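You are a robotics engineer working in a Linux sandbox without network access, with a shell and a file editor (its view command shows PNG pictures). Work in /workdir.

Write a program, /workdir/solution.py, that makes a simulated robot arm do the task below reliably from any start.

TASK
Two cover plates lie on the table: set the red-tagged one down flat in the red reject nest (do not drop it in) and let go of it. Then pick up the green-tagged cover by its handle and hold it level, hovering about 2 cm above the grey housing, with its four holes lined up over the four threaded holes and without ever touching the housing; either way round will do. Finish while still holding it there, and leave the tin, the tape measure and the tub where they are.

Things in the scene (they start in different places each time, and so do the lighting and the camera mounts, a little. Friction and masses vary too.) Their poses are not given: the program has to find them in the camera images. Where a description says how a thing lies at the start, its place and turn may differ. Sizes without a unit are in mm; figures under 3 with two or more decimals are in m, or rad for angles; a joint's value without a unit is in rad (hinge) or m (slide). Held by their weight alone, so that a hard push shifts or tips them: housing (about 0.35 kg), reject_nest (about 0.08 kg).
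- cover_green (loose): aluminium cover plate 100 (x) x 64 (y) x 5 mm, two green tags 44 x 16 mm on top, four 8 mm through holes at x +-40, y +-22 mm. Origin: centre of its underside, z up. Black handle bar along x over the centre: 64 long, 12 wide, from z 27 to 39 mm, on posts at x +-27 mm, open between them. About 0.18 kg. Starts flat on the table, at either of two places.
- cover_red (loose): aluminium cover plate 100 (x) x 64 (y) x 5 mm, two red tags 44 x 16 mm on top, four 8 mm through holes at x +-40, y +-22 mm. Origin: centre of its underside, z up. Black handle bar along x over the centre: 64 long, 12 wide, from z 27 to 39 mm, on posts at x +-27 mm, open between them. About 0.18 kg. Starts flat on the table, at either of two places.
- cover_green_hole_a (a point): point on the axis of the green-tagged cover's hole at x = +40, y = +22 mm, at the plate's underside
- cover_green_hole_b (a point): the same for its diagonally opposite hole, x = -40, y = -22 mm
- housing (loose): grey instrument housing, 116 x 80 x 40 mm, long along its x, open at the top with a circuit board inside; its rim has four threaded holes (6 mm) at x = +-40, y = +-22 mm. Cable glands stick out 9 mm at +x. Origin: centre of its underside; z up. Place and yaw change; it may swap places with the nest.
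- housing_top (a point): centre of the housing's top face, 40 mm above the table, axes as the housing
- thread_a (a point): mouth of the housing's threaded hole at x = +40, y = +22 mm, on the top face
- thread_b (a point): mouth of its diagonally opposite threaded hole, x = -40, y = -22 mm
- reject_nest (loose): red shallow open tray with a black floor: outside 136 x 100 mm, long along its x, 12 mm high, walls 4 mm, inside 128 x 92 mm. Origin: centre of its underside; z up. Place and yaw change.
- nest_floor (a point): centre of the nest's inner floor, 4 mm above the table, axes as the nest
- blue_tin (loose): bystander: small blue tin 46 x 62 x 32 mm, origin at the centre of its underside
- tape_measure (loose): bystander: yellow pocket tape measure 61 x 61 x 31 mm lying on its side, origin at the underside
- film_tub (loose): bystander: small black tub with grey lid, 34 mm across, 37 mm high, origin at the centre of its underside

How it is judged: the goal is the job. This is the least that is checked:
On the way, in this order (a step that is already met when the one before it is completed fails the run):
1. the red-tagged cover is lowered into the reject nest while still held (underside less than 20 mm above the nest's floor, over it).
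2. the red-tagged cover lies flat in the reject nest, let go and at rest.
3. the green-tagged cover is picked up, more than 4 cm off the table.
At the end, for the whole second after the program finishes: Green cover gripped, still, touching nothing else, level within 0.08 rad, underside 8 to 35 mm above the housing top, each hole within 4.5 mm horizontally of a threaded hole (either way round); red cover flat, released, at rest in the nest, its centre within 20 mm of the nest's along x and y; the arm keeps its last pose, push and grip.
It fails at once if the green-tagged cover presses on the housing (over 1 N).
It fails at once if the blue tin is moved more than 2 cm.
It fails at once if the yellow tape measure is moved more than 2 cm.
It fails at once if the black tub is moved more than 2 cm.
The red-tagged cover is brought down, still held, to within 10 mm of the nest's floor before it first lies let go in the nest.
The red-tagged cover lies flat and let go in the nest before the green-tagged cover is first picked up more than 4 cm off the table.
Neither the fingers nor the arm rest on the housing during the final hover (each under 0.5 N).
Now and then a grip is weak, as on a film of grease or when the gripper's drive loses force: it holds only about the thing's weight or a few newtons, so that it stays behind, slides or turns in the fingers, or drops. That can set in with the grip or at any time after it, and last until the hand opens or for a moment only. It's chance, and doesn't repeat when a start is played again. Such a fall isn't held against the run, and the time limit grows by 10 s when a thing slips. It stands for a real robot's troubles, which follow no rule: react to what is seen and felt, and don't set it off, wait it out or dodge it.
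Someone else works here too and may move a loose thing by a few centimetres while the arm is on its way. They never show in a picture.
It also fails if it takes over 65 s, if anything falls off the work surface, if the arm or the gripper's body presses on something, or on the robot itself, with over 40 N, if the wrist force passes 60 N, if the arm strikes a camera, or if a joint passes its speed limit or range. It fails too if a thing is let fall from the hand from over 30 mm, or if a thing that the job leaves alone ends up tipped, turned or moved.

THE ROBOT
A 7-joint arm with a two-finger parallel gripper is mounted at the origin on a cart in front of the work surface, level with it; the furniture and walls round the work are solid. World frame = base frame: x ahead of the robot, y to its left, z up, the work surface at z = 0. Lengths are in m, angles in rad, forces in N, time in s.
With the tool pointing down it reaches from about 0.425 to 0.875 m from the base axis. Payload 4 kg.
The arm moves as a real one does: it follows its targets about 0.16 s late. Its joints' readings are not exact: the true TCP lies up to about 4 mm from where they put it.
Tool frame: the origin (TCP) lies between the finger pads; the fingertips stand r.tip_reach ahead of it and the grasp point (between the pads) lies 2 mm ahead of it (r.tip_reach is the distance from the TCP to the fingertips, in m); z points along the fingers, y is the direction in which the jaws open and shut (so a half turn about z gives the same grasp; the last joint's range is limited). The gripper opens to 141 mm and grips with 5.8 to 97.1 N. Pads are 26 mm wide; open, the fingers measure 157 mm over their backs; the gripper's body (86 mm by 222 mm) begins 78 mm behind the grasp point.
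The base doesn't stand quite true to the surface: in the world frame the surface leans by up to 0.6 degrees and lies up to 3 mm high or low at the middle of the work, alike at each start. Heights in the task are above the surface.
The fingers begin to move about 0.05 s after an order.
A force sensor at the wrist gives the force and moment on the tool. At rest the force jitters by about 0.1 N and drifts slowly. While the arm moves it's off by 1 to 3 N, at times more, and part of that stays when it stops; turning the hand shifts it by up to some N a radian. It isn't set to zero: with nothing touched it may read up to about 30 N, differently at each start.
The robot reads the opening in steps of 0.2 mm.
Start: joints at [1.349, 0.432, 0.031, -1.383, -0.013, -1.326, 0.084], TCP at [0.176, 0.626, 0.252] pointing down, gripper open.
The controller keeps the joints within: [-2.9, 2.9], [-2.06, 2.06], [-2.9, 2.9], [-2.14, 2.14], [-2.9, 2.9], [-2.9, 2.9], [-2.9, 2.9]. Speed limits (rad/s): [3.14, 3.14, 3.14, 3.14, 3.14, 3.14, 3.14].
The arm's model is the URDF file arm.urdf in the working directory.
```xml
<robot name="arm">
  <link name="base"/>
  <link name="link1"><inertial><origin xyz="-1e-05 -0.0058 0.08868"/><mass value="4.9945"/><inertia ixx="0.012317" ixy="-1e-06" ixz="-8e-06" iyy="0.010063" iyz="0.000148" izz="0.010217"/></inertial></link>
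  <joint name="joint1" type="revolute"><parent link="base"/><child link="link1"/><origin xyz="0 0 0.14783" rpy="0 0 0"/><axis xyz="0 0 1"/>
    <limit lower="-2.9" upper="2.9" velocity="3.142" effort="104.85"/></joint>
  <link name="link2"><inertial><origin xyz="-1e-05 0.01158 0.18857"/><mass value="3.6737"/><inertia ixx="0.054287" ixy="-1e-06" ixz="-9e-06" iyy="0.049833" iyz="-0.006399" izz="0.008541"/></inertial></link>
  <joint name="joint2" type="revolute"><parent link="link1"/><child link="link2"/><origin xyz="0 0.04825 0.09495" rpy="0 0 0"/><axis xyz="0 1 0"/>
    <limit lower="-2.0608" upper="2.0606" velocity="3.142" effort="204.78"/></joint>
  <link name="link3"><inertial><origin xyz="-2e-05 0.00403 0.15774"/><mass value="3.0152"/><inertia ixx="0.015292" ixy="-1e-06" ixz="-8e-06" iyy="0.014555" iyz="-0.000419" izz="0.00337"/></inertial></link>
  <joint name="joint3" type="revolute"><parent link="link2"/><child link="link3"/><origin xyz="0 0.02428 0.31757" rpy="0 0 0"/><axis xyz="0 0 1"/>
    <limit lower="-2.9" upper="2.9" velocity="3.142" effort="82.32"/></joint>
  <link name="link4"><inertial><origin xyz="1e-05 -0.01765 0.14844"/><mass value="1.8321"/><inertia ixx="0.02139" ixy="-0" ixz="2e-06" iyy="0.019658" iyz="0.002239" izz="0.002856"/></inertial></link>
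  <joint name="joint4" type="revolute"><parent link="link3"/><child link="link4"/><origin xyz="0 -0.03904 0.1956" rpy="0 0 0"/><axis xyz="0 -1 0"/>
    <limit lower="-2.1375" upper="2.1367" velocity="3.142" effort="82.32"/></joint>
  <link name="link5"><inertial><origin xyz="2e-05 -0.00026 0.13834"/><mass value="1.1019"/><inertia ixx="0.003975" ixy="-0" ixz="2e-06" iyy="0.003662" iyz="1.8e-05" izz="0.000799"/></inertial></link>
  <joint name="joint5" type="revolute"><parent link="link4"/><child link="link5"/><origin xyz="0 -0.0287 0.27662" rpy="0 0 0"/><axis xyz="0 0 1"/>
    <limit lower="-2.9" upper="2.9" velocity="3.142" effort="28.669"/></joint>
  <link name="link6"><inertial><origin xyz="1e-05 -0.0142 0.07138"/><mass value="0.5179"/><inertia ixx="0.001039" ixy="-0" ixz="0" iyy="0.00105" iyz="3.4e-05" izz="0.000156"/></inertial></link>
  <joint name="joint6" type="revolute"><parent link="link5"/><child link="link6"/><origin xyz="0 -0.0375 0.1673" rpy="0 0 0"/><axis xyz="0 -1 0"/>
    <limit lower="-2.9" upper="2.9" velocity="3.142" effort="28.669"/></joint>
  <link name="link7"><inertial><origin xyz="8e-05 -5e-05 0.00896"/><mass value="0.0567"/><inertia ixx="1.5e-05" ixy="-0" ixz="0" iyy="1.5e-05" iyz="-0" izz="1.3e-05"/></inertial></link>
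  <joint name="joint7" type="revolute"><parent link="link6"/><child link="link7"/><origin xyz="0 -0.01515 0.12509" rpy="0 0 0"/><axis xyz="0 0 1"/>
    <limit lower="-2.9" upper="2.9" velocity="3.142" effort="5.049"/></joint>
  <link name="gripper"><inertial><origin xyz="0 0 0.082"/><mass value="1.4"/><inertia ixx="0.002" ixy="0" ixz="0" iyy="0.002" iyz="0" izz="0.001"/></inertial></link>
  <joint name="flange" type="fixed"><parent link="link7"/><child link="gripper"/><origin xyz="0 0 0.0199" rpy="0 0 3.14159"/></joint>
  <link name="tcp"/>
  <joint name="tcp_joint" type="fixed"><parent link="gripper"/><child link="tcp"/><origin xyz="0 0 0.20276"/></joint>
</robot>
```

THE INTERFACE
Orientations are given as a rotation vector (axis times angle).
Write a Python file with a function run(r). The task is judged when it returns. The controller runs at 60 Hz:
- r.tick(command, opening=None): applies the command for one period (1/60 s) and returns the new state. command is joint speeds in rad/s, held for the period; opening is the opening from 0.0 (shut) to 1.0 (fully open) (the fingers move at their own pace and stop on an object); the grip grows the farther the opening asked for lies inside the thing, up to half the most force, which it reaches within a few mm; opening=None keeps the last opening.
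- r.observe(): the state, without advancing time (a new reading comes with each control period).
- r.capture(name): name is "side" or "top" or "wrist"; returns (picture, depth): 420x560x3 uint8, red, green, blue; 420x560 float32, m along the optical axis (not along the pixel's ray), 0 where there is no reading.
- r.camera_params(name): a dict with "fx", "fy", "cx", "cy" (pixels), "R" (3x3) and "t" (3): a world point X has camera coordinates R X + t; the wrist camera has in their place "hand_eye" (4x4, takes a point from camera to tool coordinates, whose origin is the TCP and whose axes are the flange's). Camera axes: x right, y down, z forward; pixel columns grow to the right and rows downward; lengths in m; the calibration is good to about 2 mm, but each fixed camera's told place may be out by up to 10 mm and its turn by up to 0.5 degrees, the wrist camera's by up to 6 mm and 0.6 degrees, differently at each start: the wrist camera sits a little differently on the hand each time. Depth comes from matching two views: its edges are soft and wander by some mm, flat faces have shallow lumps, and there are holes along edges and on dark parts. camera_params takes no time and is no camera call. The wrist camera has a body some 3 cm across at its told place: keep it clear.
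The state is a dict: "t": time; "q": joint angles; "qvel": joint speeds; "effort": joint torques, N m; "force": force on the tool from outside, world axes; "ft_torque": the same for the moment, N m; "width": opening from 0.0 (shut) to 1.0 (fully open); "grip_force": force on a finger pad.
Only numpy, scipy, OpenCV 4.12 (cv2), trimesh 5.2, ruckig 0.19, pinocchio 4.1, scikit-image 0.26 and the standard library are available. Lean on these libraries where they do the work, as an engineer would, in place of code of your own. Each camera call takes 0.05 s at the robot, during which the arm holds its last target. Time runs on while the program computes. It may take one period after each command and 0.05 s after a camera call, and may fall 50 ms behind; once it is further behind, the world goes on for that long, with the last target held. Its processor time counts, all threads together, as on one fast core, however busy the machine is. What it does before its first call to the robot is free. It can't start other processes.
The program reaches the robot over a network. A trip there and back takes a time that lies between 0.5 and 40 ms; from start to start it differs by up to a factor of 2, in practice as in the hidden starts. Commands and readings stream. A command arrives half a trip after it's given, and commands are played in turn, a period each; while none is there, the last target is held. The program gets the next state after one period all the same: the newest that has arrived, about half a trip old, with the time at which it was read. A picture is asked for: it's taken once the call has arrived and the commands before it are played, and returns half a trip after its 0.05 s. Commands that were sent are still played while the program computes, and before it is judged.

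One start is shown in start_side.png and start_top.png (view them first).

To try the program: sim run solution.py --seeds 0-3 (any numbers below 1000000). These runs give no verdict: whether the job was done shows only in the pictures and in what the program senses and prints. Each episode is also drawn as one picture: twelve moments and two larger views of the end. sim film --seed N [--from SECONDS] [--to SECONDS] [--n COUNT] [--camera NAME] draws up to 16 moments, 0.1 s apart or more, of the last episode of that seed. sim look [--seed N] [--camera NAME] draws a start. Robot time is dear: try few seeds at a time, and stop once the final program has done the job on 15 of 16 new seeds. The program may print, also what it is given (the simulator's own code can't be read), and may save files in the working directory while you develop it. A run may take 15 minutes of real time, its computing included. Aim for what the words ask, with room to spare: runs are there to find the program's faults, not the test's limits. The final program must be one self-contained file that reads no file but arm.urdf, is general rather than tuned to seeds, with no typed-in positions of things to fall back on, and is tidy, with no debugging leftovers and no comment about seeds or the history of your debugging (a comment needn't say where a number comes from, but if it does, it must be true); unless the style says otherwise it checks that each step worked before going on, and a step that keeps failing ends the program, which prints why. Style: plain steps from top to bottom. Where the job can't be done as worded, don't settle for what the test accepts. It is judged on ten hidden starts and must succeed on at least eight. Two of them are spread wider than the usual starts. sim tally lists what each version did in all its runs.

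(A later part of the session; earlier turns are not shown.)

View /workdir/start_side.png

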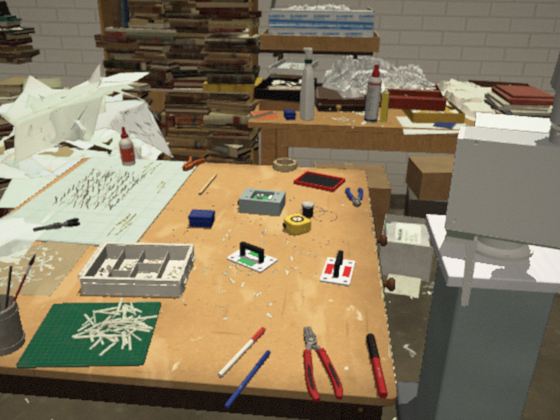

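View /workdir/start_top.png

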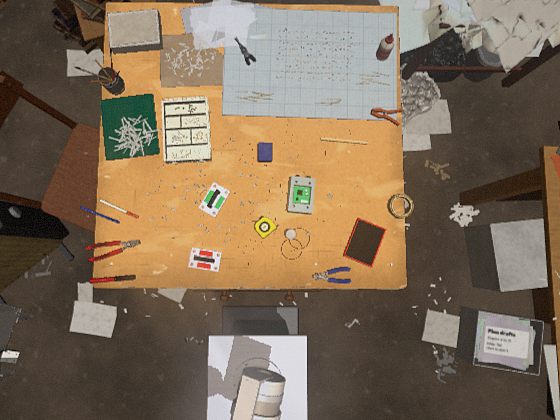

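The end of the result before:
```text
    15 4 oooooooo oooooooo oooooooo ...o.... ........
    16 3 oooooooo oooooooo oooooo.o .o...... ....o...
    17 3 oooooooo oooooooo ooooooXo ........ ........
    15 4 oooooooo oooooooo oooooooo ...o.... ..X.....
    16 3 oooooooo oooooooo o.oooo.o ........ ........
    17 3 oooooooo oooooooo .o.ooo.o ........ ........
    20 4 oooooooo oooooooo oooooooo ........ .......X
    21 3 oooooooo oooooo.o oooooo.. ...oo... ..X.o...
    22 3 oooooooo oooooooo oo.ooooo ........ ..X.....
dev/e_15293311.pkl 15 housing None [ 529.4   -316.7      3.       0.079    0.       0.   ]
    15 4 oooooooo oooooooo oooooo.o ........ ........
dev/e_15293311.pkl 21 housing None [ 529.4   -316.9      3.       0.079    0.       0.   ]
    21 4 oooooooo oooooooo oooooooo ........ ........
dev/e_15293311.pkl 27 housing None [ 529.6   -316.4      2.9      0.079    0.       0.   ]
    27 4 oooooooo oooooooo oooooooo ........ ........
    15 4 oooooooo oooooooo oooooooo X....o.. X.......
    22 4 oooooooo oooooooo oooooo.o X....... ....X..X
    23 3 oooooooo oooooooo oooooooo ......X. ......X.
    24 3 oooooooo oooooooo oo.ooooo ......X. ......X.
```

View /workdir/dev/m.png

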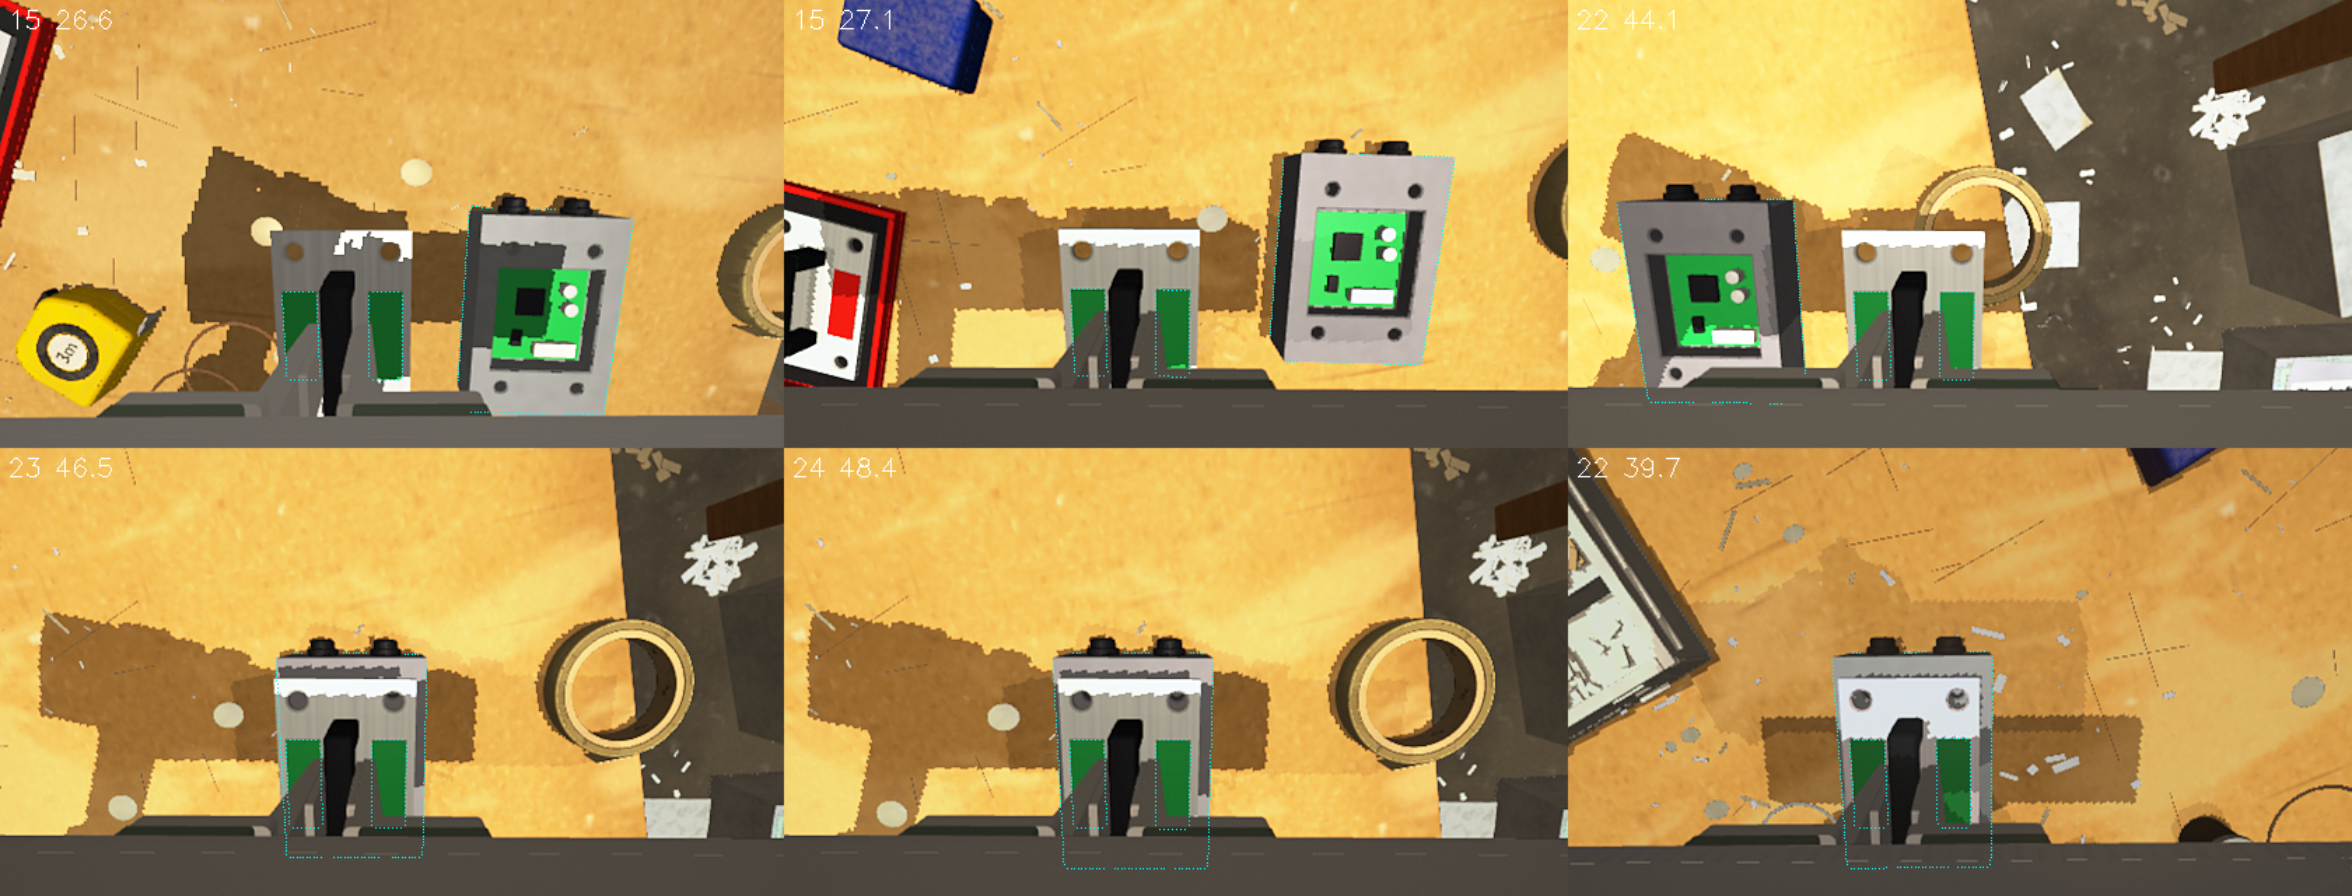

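```bash
cd /workdir; PYTHONPATH=dev python - <<'E'
from ed import rep
import ed
rep('''        matched = visible & found & (abs(edge_misses(T)) < 1.5)
''','''        # Ends and sides must both be borne out, by edges with the thing's top behind them: shadows have none.
        top = shape.outline[2] / 1000
        behind = self.project(transform(T, (points - 0.005 * normals) * (1, 1, 0) + (0, 0, top)))
        solid = transform(np.linalg.inv(T), self.unproject(behind, self.nearest))[:, 2] > top - 0.015
        matched = visible & found & solid & (abs(edge_misses(T)) < 1.5)
''')
rep('''        # Ends and sides must both be borne out, by edges with the thing's top behind them: shadows have none.
        top = shape.outline[2] / 1000
''','''        # Ends and sides must both be borne out, by edges with the thing's top behind them: shadows have none.
''')
rep("        face = face_points(shape)\n","        face, top = face_points(shape), shape.outline[2] / 1000\n")
rep("heights < shape.outline[2] / 1000 +","heights < top +")
rep('''        # From beside the target, the camera sees all of it.
        carry(arm, scene, cover, [scene.poses[target] @ pose(x, y, CARRY_HEIGHT)
                                  for x, y in product((-0.02, -0.045, -0.07), (-0.12, 0.12))])
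        view = View(arm, "wrist")
        in_hand = scene.held(view, cover)
        T = scene.locate(view, target, STANDING)
''','''        in_hand, T = look_from_beside(arm, scene, cover, target)
''')
rep("# From above, its edges","# From above, the target's edges")
rep('''def line_up(''','''def look_from_beside(arm, scene, cover, target):
    """Carry the cover to where it does not hide the target; returns its pose in the hand and the target's."""
    places = [scene.poses[target] @ pose(x, y, CARRY_HEIGHT) for x, y in product((-0.02, -0.045, -0.07), (-0.12, 0.12))]
    while True:
        carry(arm, scene, cover, places)
        view = View(arm, "wrist")
        in_hand = scene.held(view, cover)
        try:
            return in_hand, scene.locate(view, target, STANDING)
        except Setback:
            places = [T for T in places if distance_between(T, view.hand) > 0.04]
            if not places:
                raise


def line_up(''')
rep('''def levelled(''','''def distance_between(A, B):
    """The horizontal distance between two poses."""
    return np.linalg.norm(A[:2, 3] - B[:2, 3])


def levelled(''')
rep("np.linalg.norm((T - hand)[:2, 3])","distance_between(T, hand)")
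rep("np.linalg.norm((place - arm.hand())[:2, 3])","distance_between(place, arm.hand())")
E
python dev/replay.py
cat > dev/inj.py <<'E'

_carry=carry;_n={}
def carry(arm,scene,cover,places,speed=.3):
    if cover not in _n:
        _n[cover]=1;arm.robot.count=np.random.default_rng(int(_t.time()*1000)).integers(45,85)
    return _carry(arm,scene,cover,places,speed)
_R.count=-99;_tk=_R.tick
def _tick(s,v,o=None):
    s.count-=1
    if s.count==0:o=.11;print('TEST: fingers loosened at',s.log[-1]['t'])
    if s.count==-11:o=0.
    return _tk(s,v,o)
_R.tick=_tick
E
mkdir -p dev/old; mv dev/e_* dev/old; cat solution.py dev/wrap.py > dev/w.py;cat dev/w.py dev/inj.py > dev/wi.py; sim run dev/w.py --seeds 3; sim run dev/wi.py --seeds 7-8
```

```text
    15 4 oooooooo oooooooo oooooooo ...o.... ........
    16 3 oooooooo oooooooo oooooo.o .o...... ....o...
    17 3 oooooooo oooooooo oooooo.o ........ ........
    15 4 oooooooo oooooooo oooooooo ...o.... ........
    16 3 oooooooo oooooooo o.oooo.o ........ ........
    17 3 oooooooo oooooooo .o.ooo.o ........ ........
    20 4 oooooooo oooooooo oooooooo ........ ........
    21 3 oooooooo oooooo.o oooooo.. ...oo... ....o...
    22 3 oooooooo oooooooo oo.ooooo ........ ........
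    15 4 oooooooo oooooooo oooooo.o ........ ........
    21 4 oooooooo oooooooo oooooooo ........ ........
    27 4 oooooooo oooooooo oooooooo ........ ........
    15 4 oooooooo oooooooo oooooooo X....o.. X.......
    22 4 oooooooo oooooooo oooooo.o ........ .......X
    23 3 oooooooo oooooooo oooooooo ........ ........
    24 3 oooooooo oooooooo oo.ooooo ........ ........
seed 3: ran (32.16 s, 2.46 s of it while the program computed)
  peaks (forces smoothed over 0.04 s; joint_speed as a share of its limit): {'wrist_N': 6.45, 'joint_speed': 0.48}; upsets: ['cover_red was moved 25 mm at 2.3 s']
  printed:
    The red cover lies in the nest, 1.9 mm from its centre.
    The green cover hovers 19.6 mm over the housing, holes within 0.4 mm, tilt 0.004 rad.
    /workdir/dev/e_16011343.pkl
seed 3 drawn, picture: /workdir/pics/film_13_3.png
1 run
seed 7: ran (56.05 s, 3.46 s of it while the program computed)
  peaks (forces smoothed over 0.04 s; joint_speed as a share of its limit): {'wrist_N': 12.85, 'joint_speed': 0.46}
  printed:
    At 7.7 s: the fingers have no firm hold on the red cover's handle.
    TEST: fingers loosened at 15.5
    At 16.4 s: the grip has gone weak.
    The red cover lies in the nest, 2.0 mm from its centre.
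    TEST: fingers loosened at 39.85
    At 40.9 s: the grip has gone weak.
    The green cover hovers 19.8 mm over the housing, holes within 0.6 mm, tilt 0.013 rad.
    /workdir/dev/e_16117966.pkl
seed 8: ran (48.72 s, 3.26 s of it while the program computed)
  peaks (forces smoothed over 0.04 s; joint_speed as a share of its limit): {'wrist_N': 4.06, 'joint_speed': 0.46}; upsets: ['cover_red was moved 16 mm at 3.0 s']
  printed:
    TEST: fingers loosened at 9.2583
    At 10.4 s: the grip has gone weak.
    The red cover lies in the nest, 1.6 mm from its centre.
    TEST: fingers loosened at 34.2833
    At 35.0 s: the grip has gone weak.
    The green cover hovers 20.0 mm over the housing, holes within 0.3 mm, tilt 0.006 rad.
    /workdir/dev/e_16107247.pkl
seed 7 drawn, picture: /workdir/pics/film_15_7.png
seed 8 drawn, picture: /workdir/pics/film_15_8.png
2 run
```

```bash
cd /workdir; python dev/show.py dev/e_16117966.pkl dev/e_16107247.pkl | cut -c1-90; sed -n '/^class Scene/,$p' solution.py
```

View /workdir/pics/film_15_7.png

```text
dev/e_16117966.pkl
1 4.3 red cover [570.4   121.9     2.9     2.593  -0.003   0.008] hand [  -5.9     -3.4   
2 5.5 red cover [571.    121.9     2.5     2.601  -0.001   0.006] hand [  0.2    -0.2   -7
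3 7.0 red cover [571.4   121.9     2.9    -0.542   0.003  -0.001] hand [  0.5     0.    -3
5 10.1 red cover [570.6   122.2     2.7     2.611  -0.004  -0.005] hand [  -1.1     -0.2  
6 11.3 red cover [571.1   122.2     2.7     2.61   -0.006   0.009] hand [ -0.5    -0.2   -
7 12.7 red cover [571.4   122.3     2.7    -0.534   0.007  -0.005] hand [  0.5     0.6   -
8 13.4 red cover [571.4   122.3     2.8    -0.528  -0.     -0.004] hand [  0.6     0.6   -
9 14.6 red cover [570.8   122.5    78.4    -0.527   0.001  -0.007] hand [  0.6     0.7   -
10 18.9 red cover [595.6   -29.8    19.1     0.063  -0.33    0.008] hand [ -10.7     24.2 
11 20.4 red cover [595.7   -30.     18.      0.066  -0.323  -0.005] hand [ -1.1     0.4   
12 21.9 red cover [596.2   -30.     18.2     0.068  -0.327   0.006] hand [  0.3    -1.1   
13 22.5 red cover [595.9   -28.5    18.1     0.079  -0.327  -0.018] hand [  0.2     0.8   
14 23.9 red cover [584.    -29.     93.6     0.067   0.004   0.004] hand [  0.1     0.9   
15 25.6 red cover [ 451.9   -137.3     75.       0.309   -0.01    -0.003] hand [  0.3     
15 25.6 nest [461.9    -0.3     2.2     0.244   0.      0.   ] hand 
16 27.2 red cover [462.1     2.1    77.5     0.244   0.007  -0.   ] hand [  0.2     0.9   
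16 27.2 nest [461.7    -0.3     2.2     0.241   0.      0.   ] hand 
17 28.8 red cover [461.5    -2.     21.1     0.237   0.      0.007] hand [  0.2     0.9   
17 28.8 nest [462.5    -0.2     2.2     0.244   0.      0.   ] hand 
18 32.4 nest [461.9    -1.1     2.2     0.244   0.      0.   ] hand 
18 32.4 red cover [460.6    -2.6     6.4     0.238   0.007  -0.013] hand [  -0.4      0.  
19 34.2 green cover [488.3   273.4     2.3     0.464   0.01   -0.009] hand [  -7.1      0.
20 35.5 green cover [488.3   274.6     2.1     0.465   0.011  -0.005] hand [ -0.3     1.2 
21 36.9 green cover [488.8   275.1     2.3     0.465   0.008  -0.007] hand [  1.1     0.3 
22 37.6 green cover [488.6   275.3     2.2     0.468   0.003  -0.011] hand [  1.1     0.6 
23 38.8 green cover [487.7   275.5    77.7     0.467   0.008  -0.004] hand [  1.      0.7 
24 43.4 green cover [564.4   105.3     2.7     0.223   0.005  -0.007] hand [ -19.9     40.
25 44.9 green cover [565.    105.4     2.7     0.228   0.005  -0.013] hand [  0.2     0.2 
26 46.4 green cover [565.5   105.2     2.8     0.231   0.007  -0.009] hand [  0.2    -2.  
27 47.0 green cover [564.9   107.7     3.      0.232   0.014   0.004] hand [  0.2     0.7 
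28 48.2 green cover [564.3   107.9    77.9     0.236   0.008  -0.006] hand [  0.2     0.7 
29 50.3 green cover [ 488.4   -213.4     75.4     -0.311    0.008   -0.016] hand [  0.2   
29 50.3 housing [ 462.6   -331.7      2.9      2.871    0.       0.   ] hand 
30 52.7 green cover [ 462.2   -331.6     78.1     -0.271    0.013   -0.009] hand [  0.1   
30 52.7 housing [ 462.6   -331.4      2.9     -0.274    0.       0.   ] hand 
31 54.6 green cover [ 462.4   -331.6     62.8     -0.276    0.011   -0.006] hand [  0.1   
31 54.6 housing [ 462.9   -331.3      2.9     -0.277    0.       0.   ] hand 
dev/e_16107247.pkl
1 3.9 red cover [589.7   325.4     1.      2.033   0.011  -0.004] hand [  10.9    -11.    
2 5.1 red cover [589.    326.1     1.6     2.029   0.007  -0.003] hand [  0.      1.    -7
3 6.5 red cover [589.1   326.      1.7     2.033   0.011  -0.005] hand [  0.3    -0.2   -3
4 7.2 red cover [588.2   325.9     1.7     2.025   0.007  -0.007] hand [  0.5     1.3   -3
5 8.4 red cover [587.4   325.9    76.8     2.024   0.009  -0.002] hand [  0.5     1.3   -3
6 12.9 red cover [548.    126.5     1.      1.314   0.004  -0.008] hand [  42.9     12.   
7 14.1 red cover [548.2   126.      1.6     1.315   0.011  -0.008] hand [ -1.4     0.1   -
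8 15.6 red cover [548.3   126.6     1.9     1.319   0.006  -0.006] hand [  2.8     0.6   -
9 16.3 red cover [547.1   126.9     1.8     1.303   0.007  -0.006] hand [  1.3     1.1   -
10 17.5 red cover [545.9   128.6    77.      1.303   0.002  -0.004] hand [  1.3     1.2   
11 19.7 red cover [ 508.3   -105.5     75.3     -0.105   -0.002   -0.008] hand [  1.1     
11 19.7 nest [ 560.2   -228.3      2.7      3.005    0.       0.   ] hand 
12 21.4 red cover [ 560.6   -225.7     78.      -0.129    0.014   -0.002] hand [  1.      
12 21.4 nest [ 561.5   -227.7      2.7     -0.138    0.       0.   ] hand 
13 22.7 red cover [ 561.2   -229.1     21.6     -0.142    0.013    0.004] hand [  1.      
13 22.7 nest [ 562.1   -227.5      2.7     -0.137    0.       0.   ] hand 
14 26.0 nest [ 561.4   -228.3      2.7      3.004    0.       0.   ] hand 
14 26.0 red cover [ 560.8   -229.8      6.1      2.993    0.001    0.006] hand [   1.6    
15 28.5 green cover [401.5   245.3     0.6     0.857   0.006  -0.008] hand [  -3.9      5.
16 29.8 green cover [401.4   246.2     0.8     0.854   0.007  -0.004] hand [  0.3     1.2 
17 31.2 green cover [401.5   246.7     1.2     0.857   0.01   -0.007] hand [  0.4     0.1 
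18 31.9 green cover [400.8   247.2     1.      0.854   0.006  -0.016] hand [  0.4     1.  
19 33.1 green cover [400.    247.2    76.5     0.852  -0.002  -0.014] hand [  0.5     1.  
20 37.2 green cover [579.1    14.8     1.8    -0.009   0.009  -0.008] hand [  -6.8    -21.
21 38.5 green cover [580.2    16.3     1.9    -0.003   0.006  -0.011] hand [  1.1     0.4 
22 40.0 green cover [580.3    16.8     2.1    -0.007   0.006  -0.01 ] hand [ -0.      1.  
23 40.6 green cover [580.4    16.8     2.1    -0.012   0.004  -0.016] hand [  0.2     1.  
24 41.9 green cover [579.8    17.4    77.9    -0.012   0.002  -0.013] hand [  0.2     1.  
25 43.1 green cover [580.2    34.5    75.8     0.311   0.011  -0.006] hand [  0.1     1.1 
25 43.1 housing [676.7   -54.3     2.2     0.279   0.      0.   ] hand 
26 45.5 green cover [676.3   -53.5    77.1     0.279   0.006  -0.006] hand [  0.1     1.1 
26 45.5 housing [677.6   -52.7     2.2     0.278   0.      0.   ] hand 
27 47.3 green cover [677.8   -52.5    62.2     0.278   0.005  -0.003] hand [  0.1     1.2 
27 47.3 housing [677.7  -52.6    2.2    0.28   0.     0.  ] hand 
class Scene:
    """What is known of the table: the last seen poses, and points on whatever else stands there."""

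    def __init__(self, arm):
        self.arm = arm
        self.poses = {}
        self.clutter = np.empty((0, 2))
        self.bare = np.empty((0, 2))      # spots with room to put a cover down
        self.table_edges = None           # least and greatest x, y of the table within reach
        self.in_hand = None               # the held cover in the tool frame, as it was gripped

    def remember(self, name, T):
        """Store a pose, the way round that suits the wrist and, near a tie, the way it was before."""
        before = self.poses.get(name)
        lean = 0 if before is None else np.clip(wrap(yaw_of(before) - bearing_of(before)), -0.4, 0.4)
        if abs(wrap(yaw_of(T) - bearing_of(T) - lean)) > np.pi / 2:
            T = T @ pose(yaw=np.pi)
        self.poses[name] = T
        return T

    def survey(self, names):
        """Find things, the clutter between them and the bare table with the top camera."""
        view = View(self.arm, "top")
        cloud = view.cloud(view.depth)
        radius = np.hypot(cloud[..., 0], cloud[..., 1])
        in_reach = (radius > REACH[0] - 0.1) & (radius < REACH[1] + 0.1)
        table = np.median(cloud[in_reach & (abs(cloud[..., 2]) < 0.04), 2])
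        for name in names:
            score, T = view.search(name, (np.mean(REACH), 0.0, table), span=0.55, step=0.0035)
            if score < 0.5:
                raise Setback(f"the top camera does not show the {name}")
            self.remember(name, levelled(T, z=0.0))
        tall = in_reach & (cloud[..., 2] > table + 0.018) & (cloud[..., 2] < table + 0.15)
        self.clutter = cloud[cv2.medianBlur(tall.astype(np.uint8), 3) > 0, :2]
        for T in self.poses.values():
            self.clutter = self.clutter[np.linalg.norm(self.clutter - T[:2, 3], axis=1) > 0.05]

        flat = in_reach & (abs(cloud[..., 2] - table) < 0.018)
        tint = view.picture / (view.picture.sum(axis=2, keepdims=True) + 1)
        wood = flat & (np.linalg.norm(tint - np.median(tint[flat], axis=0), axis=2) < 0.07)
        room = cv2.distanceTransform(cv2.medianBlur(wood.astype(np.uint8), 5), cv2.DIST_L2, 5)
        self.bare = cloud[room * view.depth / view.lens[0, 0] > 0.085, :2]
        self.table_edges = np.percentile(cloud[wood, :2], [0.5, 99.5], axis=0)

    def locate(self, view, name, freedoms=FREE):
        """Find a thing in a wrist picture, near its last place. A fallen cover may lie on something."""
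        x, y, z = self.poses[name][:3, 3]
        for height in (z, 0.02, HOUSING_HEIGHT) if name in (RED, GREEN) else (z,):
            score, rough = view.search(name, (x, y, height), span=0.18)
            T = view.fit(name, rough, freedoms) if score > 0.45 else None
            if T is not None:
                return self.remember(name, T)
        raise Setback(f"the wrist camera does not show the {name}")

    def held(self, view, cover):
        """The held cover's pose in the tool frame, provided that it has not slipped."""
        T = view.fit(cover, view.hand @ self.in_hand, FREE)
        if T is None:
            raise Setback(f"the {cover} is not where it was gripped")
        slip = relative(view.hand @ self.in_hand, T)
        if np.linalg.norm(slip[:3, 3]) > 0.002 or tilt_of(slip) > LEVEL:
            raise Setback(f"the {cover} has slipped in the fingers")
        return relative(view.hand, T)

    def others(self, cover):
        """A search tree of points on everything but the cover."""
        outlines = [transform(T, silhouette(SHAPES[name], np.zeros(3))[0])[:, :2]
                    for name, T in self.poses.items() if name != cover]
        return cKDTree(np.vstack([self.clutter, *outlines]))

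    def resting_place(self, cover):
        """The nearest place to put the held cover down: bare table, or where it was taken from."""
        hand = self.arm.hand()
        spots = self.bare[self.others(cover).query(self.bare)[0] > 0.09]
        places = [pose(x, y, 0.0, yaw_of(hand)) for x, y in spots if REACH[0] + 0.02 < np.hypot(x, y) < REACH[1]]
        return min([levelled(self.poses[cover]), *places], key=lambda T: distance_between(T, hand))

    def route(self, cover, goals):
        """Choose a goal and a bow that keep the cover over the table, and little over other things."""
        things, start, routes = self.others(cover), polar(self.arm.hand()), []
        for goal in goals:
            end = polar(goal)
            for bow in product(np.arange(-4, 8) * 0.03, np.arange(-2, 3) * 0.03):
                path = sweep(start, end, 30, bow)
                radius = np.hypot(path[:, 0], path[:, 1])
                overreach = abs(radius - np.clip(radius, *REACH)).sum()
                overlap = np.clip(1 - things.query(path[:, :2], distance_upper_bound=0.07)[0] / 0.07, 0, 1)
                to_edge = np.minimum(path[:, :2] - self.table_edges[0], self.table_edges[1] - path[:, :2]).min(axis=1)
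                risk = overlap + 3 * np.clip(1 - to_edge / 0.08, 0, None)
                routes.append((100 * overreach + 4 * risk.mean() + risk[-1] + length_of(path), goal, bow))
        return min(routes, key=lambda route: route[0])[1:]


# ---------------------------------------------------------------- steps

def find_cover(arm, scene, cover):
    """Look down on the cover's last place; if it is not there, clear the top camera's view and look again."""
    arm.move(hand_above(levelled(scene.poses[cover], z=0.0), LOOK_HEIGHT))
    try:
        return scene.locate(View(arm, "wrist"), cover)
    except Setback:
        arm.move(arm.home)
        scene.survey([cover])
        arm.move(hand_above(scene.poses[cover], LOOK_HEIGHT))
        return scene.locate(View(arm, "wrist"), cover)


def pick_up(arm, scene, cover):
    """Grip the cover by its handle, note how it sits in the hand, and lift it."""
    arm.open_fingers()
    T = find_cover(arm, scene, cover)
    for _ in range(TRIES):
        aimed_at = T if tilt_of(T) > LEVEL else levelled(T)
        arm.move(hand_above(aimed_at, APPROACH_HEIGHT))
        T = scene.locate(View(arm, "wrist"), cover)
        change = relative(aimed_at, T)
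        if np.linalg.norm(change[:2, 3]) < 0.008 and abs(yaw_of(change)) < 0.1:
            break
    else:
        raise Setback(f"the {cover} does not stay put")

    arm.move(hand_above(T if tilt_of(T) > LEVEL else levelled(T), GRASP_HEIGHT), speed=0.08, guarded=True)
    if View(arm, "wrist").fit(cover, T, FREE) is None:
        raise Setback(f"the {cover} is no longer between the fingers")
    arm.close_fingers()
    view = View(arm, "wrist")
    if not arm.has_handle() or arm.state["grip_force"] < FIRM_GRIP:
        raise Setback(f"the fingers have no firm hold on the {cover}'s handle")
    T = view.fit(cover, T, FREE)
    if T is None:
        raise Setback(f"the {cover} is not seen in the fingers")
    scene.poses[cover] = T
    scene.in_hand = relative(view.hand, T)

    arm.carrying = True
    lifted = levelled(arm.hand(), z=max(T[2, 3], 0.0) + CARRY_HEIGHT)
    arm.move(hand_above(lifted, GRASP_HEIGHT), speed=0.2)
    scene.held(View(arm, "wrist"), cover)


def hand_to_hold(in_hand, T):
    """The upright hand pose that puts the held cover at the place and yaw of T."""
    return levelled(T) @ np.linalg.inv(levelled(POINT_DOWN @ in_hand)) @ POINT_DOWN


def carry(arm, scene, cover, places, speed=0.3):
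    """Carry the cover to whichever of the places has the clearest way."""
    goal, bow = scene.route(cover, [hand_to_hold(scene.in_hand, T) for T in places])
    arm.move(goal, speed, bow)


def hole_error(cover_pose, target_pose):
    """The largest horizontal distance between the cover's holes and the same points of the target."""
    holes = np.array(list(product((-0.040, 0.040), (-0.022, 0.022), (0.0,))))
    return np.linalg.norm((transform(cover_pose, holes) - transform(target_pose, holes))[:, :2], axis=1).max()


def look_from_beside(arm, scene, cover, target):
    """Carry the cover to where it does not hide the target; returns its pose in the hand and the target's."""
    places = [scene.poses[target] @ pose(x, y, CARRY_HEIGHT) for x, y in product((-0.02, -0.045, -0.07), (-0.12, 0.12))]
    while True:
        carry(arm, scene, cover, places)
        view = View(arm, "wrist")
        in_hand = scene.held(view, cover)
        try:
            return in_hand, scene.locate(view, target, STANDING)
        except Setback:
            places = [T for T in places if distance_between(T, view.hand) > 0.04]
            if not places:
                raise


def line_up(arm, scene, cover, target, height, fine):
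    """Bring the held cover's underside to a height over the target's origin, lined up with it."""
    tolerance = 0.0013 if fine else 0.005
    for _ in range(TRIES):
        in_hand, T = look_from_beside(arm, scene, cover, target)
        arm.move(hand_to_hold(in_hand, T @ pose(z=CARRY_HEIGHT)), speed=0.2, fine=fine)

        # From above, the target's edges show round the cover. If they are gone, it has been moved.
        for _ in range(6):
            view = View(arm, "wrist")
            in_hand = scene.held(view, cover)
            T = view.fit(target, T, SLIDING)
            if T is None:
                break
            scene.poses[target] = T
            held = view.hand @ in_hand
            if hole_error(held, T) < tolerance and abs(held[2, 3] - T[2, 3] - height) < 0.003:
                return held
            arm.move(hand_to_hold(in_hand, T @ pose(z=height)), speed=0.12, guarded=True, fine=fine)
    raise Setback(f"the {cover} does not line up with the {target}")


def set_down(arm, gap):
    """Lower the held cover through a gap of known size until it is supported, and let go."""
    supported = arm.lower_until_touch(gap + 0.010)
    if not arm.has_handle():
        raise Setback("the cover left the fingers before it was down")
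    if not supported:
        raise Setback("no support was felt under the cover")
    arm.open_fingers()


def withdraw(arm):
    arm.move(hand_above(levelled(arm.hand(), z=0.0), LOOK_HEIGHT))


def recover(arm, scene, cover):
    """Get ready for a fresh grip: put the cover down if it is still held, and note where it left the hand."""
    lifted, arm.carrying = arm.carrying, False
    if lifted and arm.has_handle():
        gap = 0.025
        place = scene.resting_place(cover)
        if distance_between(place, arm.hand()) > 0.02:
            arm.move(hand_above(levelled(arm.hand(), z=CARRY_HEIGHT), GRASP_HEIGHT), speed=0.15)
            carry(arm, scene, cover, [levelled(place, z=CARRY_HEIGHT)], speed=0.15)
        low = hand_to_hold(scene.in_hand, place @ pose(z=gap))
        if arm.has_handle() and arm.hand()[2, 3] > low[2, 3]:
            arm.move(low, speed=0.15)
        if arm.has_handle():
            arm.lower_until_touch(gap + 0.012, speed=0.02)
    if lifted:
        scene.poses[cover] = levelled(arm.forward(arm.last_held), z=0.0)
    arm.open_fingers()
    withdraw(arm)


def reject_red_cover(arm, scene):
    gap = 0.015
    pick_up(arm, scene, RED)
    line_up(arm, scene, RED, NEST, NEST_FLOOR + gap, fine=False)
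    set_down(arm, gap)
    withdraw(arm)

    view = View(arm, "wrist")
    scene.poses[RED] = scene.poses[NEST] @ pose(z=NEST_FLOOR)
    lying = relative(scene.locate(view, NEST, SLIDING), scene.locate(view, RED))
    if abs(lying[:2, 3]).max() > 0.015 or abs(lying[2, 3] - NEST_FLOOR) > 0.006 or tilt_of(lying) > LEVEL:
        raise Setback("the red cover does not lie flat in the nest")
    print(f"The red cover lies in the nest, {1000 * np.hypot(*lying[:2, 3]):.1f} mm from its centre.")


def hover_green_cover(arm, scene):
    pick_up(arm, scene, GREEN)
    held = line_up(arm, scene, GREEN, HOUSING, HOUSING_HEIGHT + HOVER_GAP, fine=True)
    if tilt_of(held) > LEVEL:
        raise Setback("the green cover does not hang level")
    housing = scene.poses[HOUSING]
    print(f"The green cover hovers {1000 * (held[2, 3] - housing[2, 3] - HOUSING_HEIGHT):.1f} mm over the housing, "
          f"holes within {1000 * hole_error(held, housing):.1f} mm, tilt {tilt_of(held):.3f} rad.")


def keep_trying(step, arm, scene, cover):
    for tries_left in reversed(range(TRIES)):
        try:
            return step(arm, scene)
        except Setback as setback:
            print(f"At {arm.state['t']:.1f} s: {setback}.")
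            recover(arm, scene, cover)
            if not tries_left:
                raise


def run(r):
    arm = Arm(r)
    scene = Scene(arm)
    try:
        scene.survey([RED, GREEN, NEST, HOUSING])
        keep_trying(reject_red_cover, arm, scene, RED)
        keep_trying(hover_green_cover, arm, scene, GREEN)
    except Setback as setback:
        print(f"Giving up: {setback}.")
```

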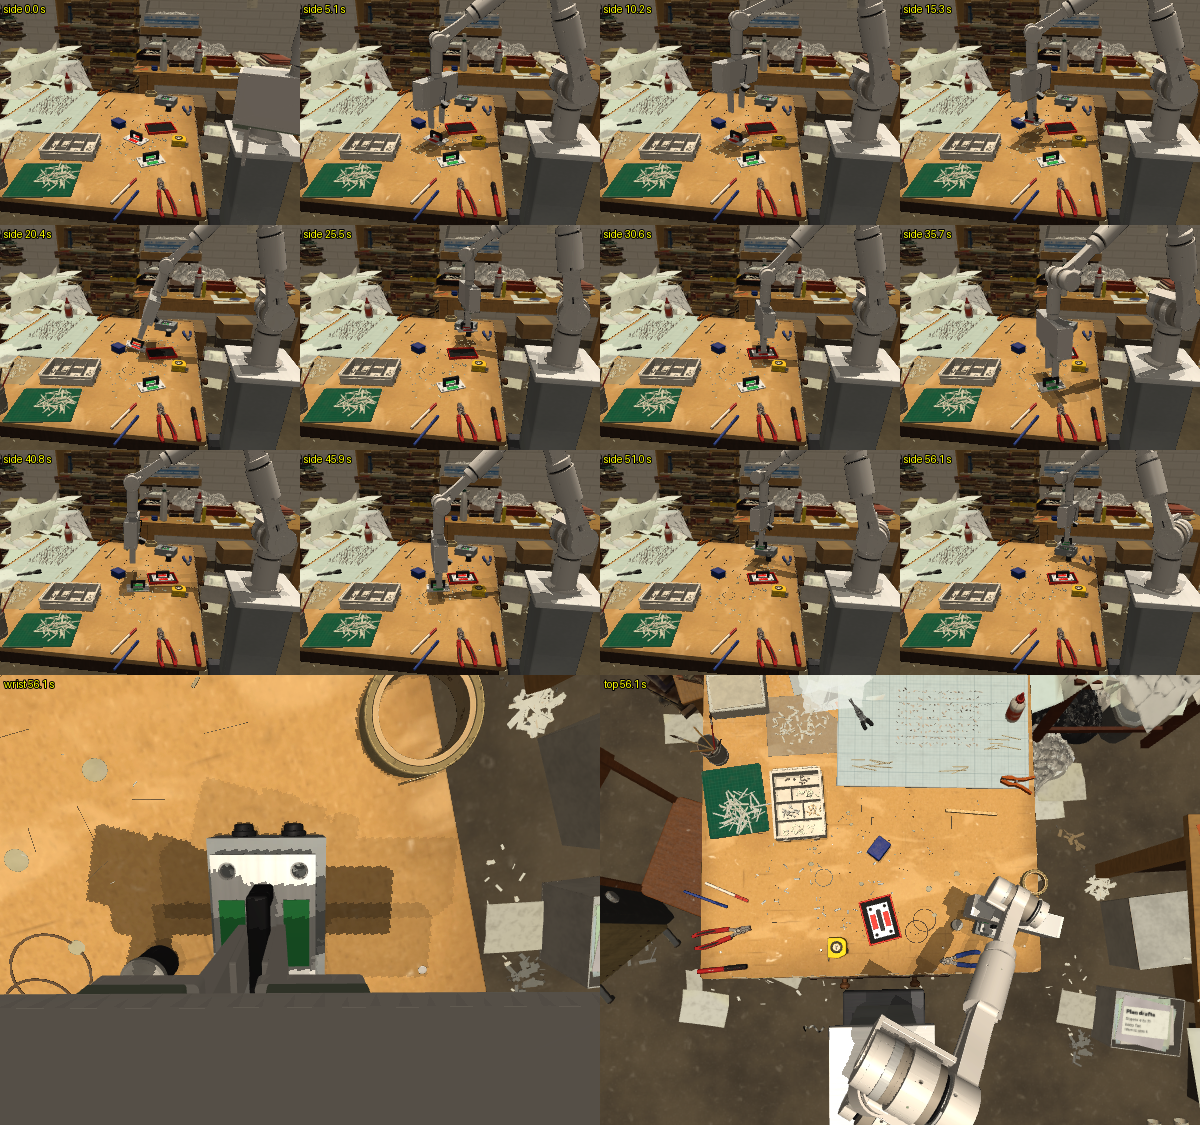

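```bash
cd /workdir; PYTHONPATH=dev python - <<'E'
from ed import rep
rep('''        trouble = trouble or self.grip_trouble()
        if trouble:
            raise''','''        trouble = self.grip_trouble() or trouble
        if trouble:
            raise''')
rep('''"""The nearest place to put the held cover down: bare table, or where it was taken from."""''','''"""The nearest bare table to put the held cover down on; the spot it was taken from counts too."""''')
rep('''        return min([levelled(self.poses[cover]), *places], key=lambda T: distance_between(T, hand))
''','''        if self.poses[cover][2, 3] < 0.015 and tilt_of(self.poses[cover]) < LEVEL:
            places.append(levelled(self.poses[cover]))
        if not places:
            raise Setback(f"there is no room to put the {cover} down")
        return min(places, key=lambda T: distance_between(T, hand))
''')
rep('''        T = view.fit(cover, view.hand @ self.in_hand, FREE)
''','''        if self.arm.grip_trouble():
            raise Setback(self.arm.grip_trouble())
        T = view.fit(cover, view.hand @ self.in_hand, FREE)
''')
rep('''            arm.move(hand_above(levelled(arm.hand(), z=CARRY_HEIGHT), GRASP_HEIGHT), speed=0.15)
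''','''            raised = hand_above(levelled(arm.hand(), z=CARRY_HEIGHT), GRASP_HEIGHT)
            if arm.hand()[2, 3] < raised[2, 3] - 0.008:
                arm.move(raised, speed=0.15)
''')
E
cat > dev/d.py <<'E'
from off import *
class R:
    observe=lambda s:dict(q=np.array([1.349,.432,.031,-1.383,-.013,-1.326,.084]))
a=Arm(R())
for z in(.03,.075,.11,.16):
    ok=[]
    for r in np.r_[np.arange(.38,.47,.005),np.arange(.84,.95,.02)]:
        try:a.plan(hand_above(pose(r*.87,r*.493,0,2.4),z),.35,(0,0),.45);ok.append(r)
        except Setback:pass
    print(z,min(ok),max(ok))
for g in[(1,1,1),(.55,.55,.55),(.7,.7,.7),(1.4,1.4,1.4),(1.1,1,.85),(.88,1,1.12)]:
    bad=[];sc={};N=0
    for f in glob.glob('dev/old/e_*')+glob.glob('dev/e_*'):
        caps,_=pickle.load(open(f,'rb'))
        for k,c in enumerate(caps[:19]):
            v=mk((np.clip(c[0]*np.array(g),0,255).astype('u1'),*c[1:]))
            if k==0:
                for n in SHAPES:
                    s,T=v.search(n,(.635,0,0),.55,.0035);sc.setdefault('top '+n,[]).append(s)
                    t=[o for cc in caps for m,_,_,o in cc[5] if m==n and o is not None][0]
                    if distance_between(T,t)>.045:bad.append((f[-8:],0,n))
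            for n,T,fr,o in c[5]:
                if o is None:continue
                if len(fr)==4 or c[3][2,3]>.15:
                    s,T=v.search(n,o[:3,3],.18);sc.setdefault(n,[]).append(s)
                r=v.fit(n,T,fr);N+=1
                if r is None or distance_between(r,o)>.001:bad.append((f[-8:],k,n,r is None))
    print(g,N,bad,{k:round(min(x),2) for k,x in sc.items()})
E
python dev/d.py
```

```text
0.03 0.45500000000000007 0.9400000000000001
0.075 0.44000000000000006 0.9400000000000001
0.11 0.42500000000000004 0.92
0.16 0.395 0.92
(1, 1, 1) 184 [] {'top red cover': 0.81, 'top green cover': 0.84, 'top nest': 0.82, 'top housing': 0.85, 'red cover': 0.78, 'nest': 0.55, 'green cover': 0.91, 'housing': 0.82}
(0.55, 0.55, 0.55) 184 [('7427.pkl', 15, 'housing', True), ('3311.pkl', 10, 'green cover', True), ('1343.pkl', 10, 'green cover', True)] {'top red cover': 0.84, 'top green cover': 0.87, 'top nest': 0.8, 'top housing': 0.82, 'red cover': 0.37, 'nest': 0.64, 'green cover': 0.0, 'housing': 0.1}
(0.7, 0.7, 0.7) 184 [] {'top red cover': 0.83, 'top green cover': 0.86, 'top nest': 0.81, 'top housing': 0.84, 'red cover': 0.76, 'nest': 0.55, 'green cover': 0.87, 'housing': 0.51}
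(1.4, 1.4, 1.4) 184 [('3311.pkl', 15, 'housing', False)] {'top red cover': 0.73, 'top green cover': 0.61, 'top nest': 0.79, 'top housing': 0.85, 'red cover': 0.78, 'nest': 0.54, 'green cover': 0.91, 'housing': 0.84}
(1.1, 1, 0.85) 184 [('4036.pkl', 1, 'red cover', True), ('5848.pkl', 0, 'housing'), ('7247.pkl', 0, 'housing')] {'top red cover': 0.62, 'top green cover': 0.63, 'top nest': 0.82, 'top housing': 0.38, 'red cover': 0.12, 'nest': 0.55, 'green cover': 0.17, 'housing': 0.77}
(0.88, 1, 1.12) 184 [('3311.pkl', 15, 'housing', False)] {'top red cover': 0.81, 'top green cover': 0.86, 'top nest': 0.81, 'top housing': 0.85, 'red cover': 0.78, 'nest': 0.55, 'green cover': 0.92, 'housing': 0.82}
```

```bash
cd /workdir; cat > dev/k.py <<'E'
from off import *
class R:
    observe=lambda s:dict(q=np.array([1.349,.432,.031,-1.383,-.013,-1.326,.084]))
a=Arm(R())
for q3 in(-.9,-.6,-.3,0,.3,.6,.9,1.2):
    q=np.array([0,.5,q3,-1.6,0,-1.,0]);last=None
    for r in np.arange(.6,.33,-.002):
        try:
            g=hand_above(pose(r,0,0,0),.03);q=a.inverse(g,q)
            if q[3]>-2.11:last=(round(r,3),q)
        except Setback:pass
    print(q3,last)
E
python dev/k.py
```

```text
-0.9 (np.float64(0.384), array([ 0.8202,  0.5927, -0.9   , -2.1057,  0.6842, -0.7648, -0.5192]))
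-0.6 (np.float64(0.408), array([ 0.6079,  0.4575, -0.6   , -2.106 ,  0.4025, -0.6902, -0.2598]))
-0.3 (np.float64(0.434), array([ 0.3605,  0.3881, -0.3   , -2.1061,  0.1808, -0.6712, -0.0606]))
0 (np.float64(0.46), array([ 0.1042,  0.3568,  0.    , -2.1073,  0.    , -0.6775,  0.1042]))
0.3 (np.float64(0.486), array([-0.149 ,  0.3544,  0.3   , -2.1076, -0.1598, -0.7006,  0.2559]))
0.6 (np.float64(0.51), array([-0.3928,  0.3785,  0.6   , -2.1093, -0.3145, -0.7402,  0.4092]))
0.9 (np.float64(0.532), array([-0.621 ,  0.4392,  0.9   , -2.1099, -0.4791, -0.8073,  0.5748]))
1.2 (np.float64(0.552), array([-0.8219,  0.5624,  1.2   , -2.1067, -0.6689, -0.9297,  0.7597]))
```

```bash
cd /workdir; PYTHONPATH=dev python - <<'E'
from ed import rep
rep('''REACH = (0.43, 0.84) ''','''SWIVEL = -0.6             # joint 3: with the elbow turned so, the hand reaches closer to the base
REACH = (0.44, 0.82) ''')
rep("Joint 3 stays put, which keeps the elbow up.","Joint 3, the redundant one, stays as in q.")
rep('''            for row in sweep(start, end, count, bow)[1:]:
                targets.append(self.inverse(pose(*row) @ POINT_DOWN, targets[-1]))
''','''            for row, share in zip(sweep(start, end, count, bow)[1:], minimum_jerk(count)[1:]):
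                guess = targets[-1].copy()
                guess[2] = self.target[2] + share * (SWIVEL - self.target[2])
                targets.append(self.inverse(pose(*row) @ POINT_DOWN, guess))
''')
rep('''    u = np.linspace(0, 1, count + 1)
    u = u ** 3 * (10 - 15 * u + 6 * u ** 2)
''','''    u = minimum_jerk(count)
''')
rep('''def sweep(''','''def minimum_jerk(count):
    u = np.linspace(0, 1, count + 1)
    return u ** 3 * (10 - 15 * u + 6 * u ** 2)


def sweep(''')
rep("Minimum-jerk path round","A smooth path round")
rep("(saturation > 0.45) & (value > 0.2)","(saturation > 0.45) & (value > 0.15)")
rep("(saturation > 0.25) & (value > 0.2)","(saturation > 0.25) & (value > 0.12)")
rep("(saturation < 0.3) & (value > 0.25)","(saturation < 0.4) & (value > 0.14)")
rep("REACH[0] + 0.02 < np.hypot","REACH[0] < np.hypot")
rep("(radius > REACH[0] - 0.1) & (radius < REACH[1] + 0.1)","(radius > REACH[0] - 0.12) & (radius < REACH[1] + 0.12)")
E
python dev/d.py; awk 'length>120' solution.py; python -m pyflakes solution.py
python - <<'E'
import sys;sys.path.insert(0,'dev')
from off import *
import solution
for f in glob.glob('dev/old/e_*'):
    v=mk(pickle.load(open(f,'rb'))[0][0]);solution.View=lambda a,c:v;s=Scene(None);s.survey(list(SHAPES));print(s.table_edges.ravel(),len(s.bare),len(s.clutter))
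E
sim run solution.py --seeds 100-103
```

```text
0.03 0.4 0.9400000000000001
0.075 0.39 0.9400000000000001
0.11 0.38 0.92
0.16 0.38 0.92
(1, 1, 1) 184 [] {'top red cover': 0.83, 'top green cover': 0.85, 'top nest': 0.82, 'top housing': 0.86, 'red cover': 0.79, 'nest': 0.55, 'green cover': 0.92, 'housing': 0.84}
(0.55, 0.55, 0.55) 184 [('5848.pkl', 0, 'green cover')] {'top red cover': 0.86, 'top green cover': 0.88, 'top nest': 0.82, 'top housing': 0.85, 'red cover': 0.79, 'nest': 0.65, 'green cover': 0.91, 'housing': 0.82}
(0.7, 0.7, 0.7) 184 [] {'top red cover': 0.85, 'top green cover': 0.87, 'top nest': 0.82, 'top housing': 0.85, 'red cover': 0.8, 'nest': 0.56, 'green cover': 0.92, 'housing': 0.84}
(1.4, 1.4, 1.4) 184 [('3311.pkl', 15, 'housing', False)] {'top red cover': 0.73, 'top green cover': 0.62, 'top nest': 0.79, 'top housing': 0.85, 'red cover': 0.79, 'nest': 0.54, 'green cover': 0.92, 'housing': 0.85}
(1.1, 1, 0.85) 184 [] {'top red cover': 0.83, 'top green cover': 0.78, 'top nest': 0.82, 'top housing': 0.86, 'red cover': 0.77, 'nest': 0.55, 'green cover': 0.87, 'housing': 0.83}
(0.88, 1, 1.12) 184 [('3311.pkl', 0, 'green cover'), ('3311.pkl', 15, 'housing', False), ('1343.pkl', 0, 'green cover')] {'top red cover': 0.81, 'top green cover': 0.87, 'top nest': 0.81, 'top housing': 0.87, 'red cover': 0.8, 'nest': 0.55, 'green cover': 0.93, 'housing': 0.84}
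[ 0.3011 -0.4633  0.8729  0.538 ] 1426 1447
[ 0.3133 -0.477   0.8855  0.5303] 4157 1330
[ 0.3003 -0.4743  0.8734  0.5274] 2887 1413
[ 0.3053 -0.4782  0.8789  0.5257] 1439 1441
[ 0.3058 -0.4865  0.8789  0.5199] 3734 1403
seed 100: ran (1.96 s, 0.61 s of it while the program computed)
  peaks (forces smoothed over 0.04 s; joint_speed as a share of its limit): {'wrist_N': 0.02, 'joint_speed': 0.0}
  printed:
    Giving up: the top camera does not show the red cover.
seed 101: ran (30.83 s, 2.88 s of it while the program computed)
  peaks (forces smoothed over 0.04 s; joint_speed as a share of its limit): {'wrist_N': 9.59, 'joint_speed': 0.3}
  printed:
    The red cover lies in the nest, 0.7 mm from its centre.
    The green cover hovers 20.1 mm over the housing, holes within 0.8 mm, tilt 0.007 rad.
seed 102: ran (32.62 s, 2.71 s of it while the program computed)
  peaks (forces smoothed over 0.04 s; joint_speed as a share of its limit): {'wrist_N': 8.69, 'joint_speed': 0.47}; upsets: ['cover_red was moved 26 mm at 3.1 s']
  printed:
    The red cover lies in the nest, 0.4 mm from its centre.
    The green cover hovers 20.4 mm over the housing, holes within 1.1 mm, tilt 0.016 rad.
seed 103: ran (31.7 s, 2.35 s of it while the program computed)
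  peaks (forces smoothed over 0.04 s; joint_speed as a share of its limit): {'wrist_N': 5.57, 'joint_speed': 0.32}; upsets: ['cover_red was moved 18 mm at 2.8 s']
  printed:
    The red cover lies in the nest, 0.8 mm from its centre.
    The green cover hovers 20.0 mm over the housing, holes within 0.1 mm, tilt 0.012 rad.
seed 101 drawn, picture: /workdir/pics/film_19_101.png
seed 102 drawn, picture: /workdir/pics/film_19_102.png
seed 103 drawn, picture: /workdir/pics/film_19_103.png
4 run
```

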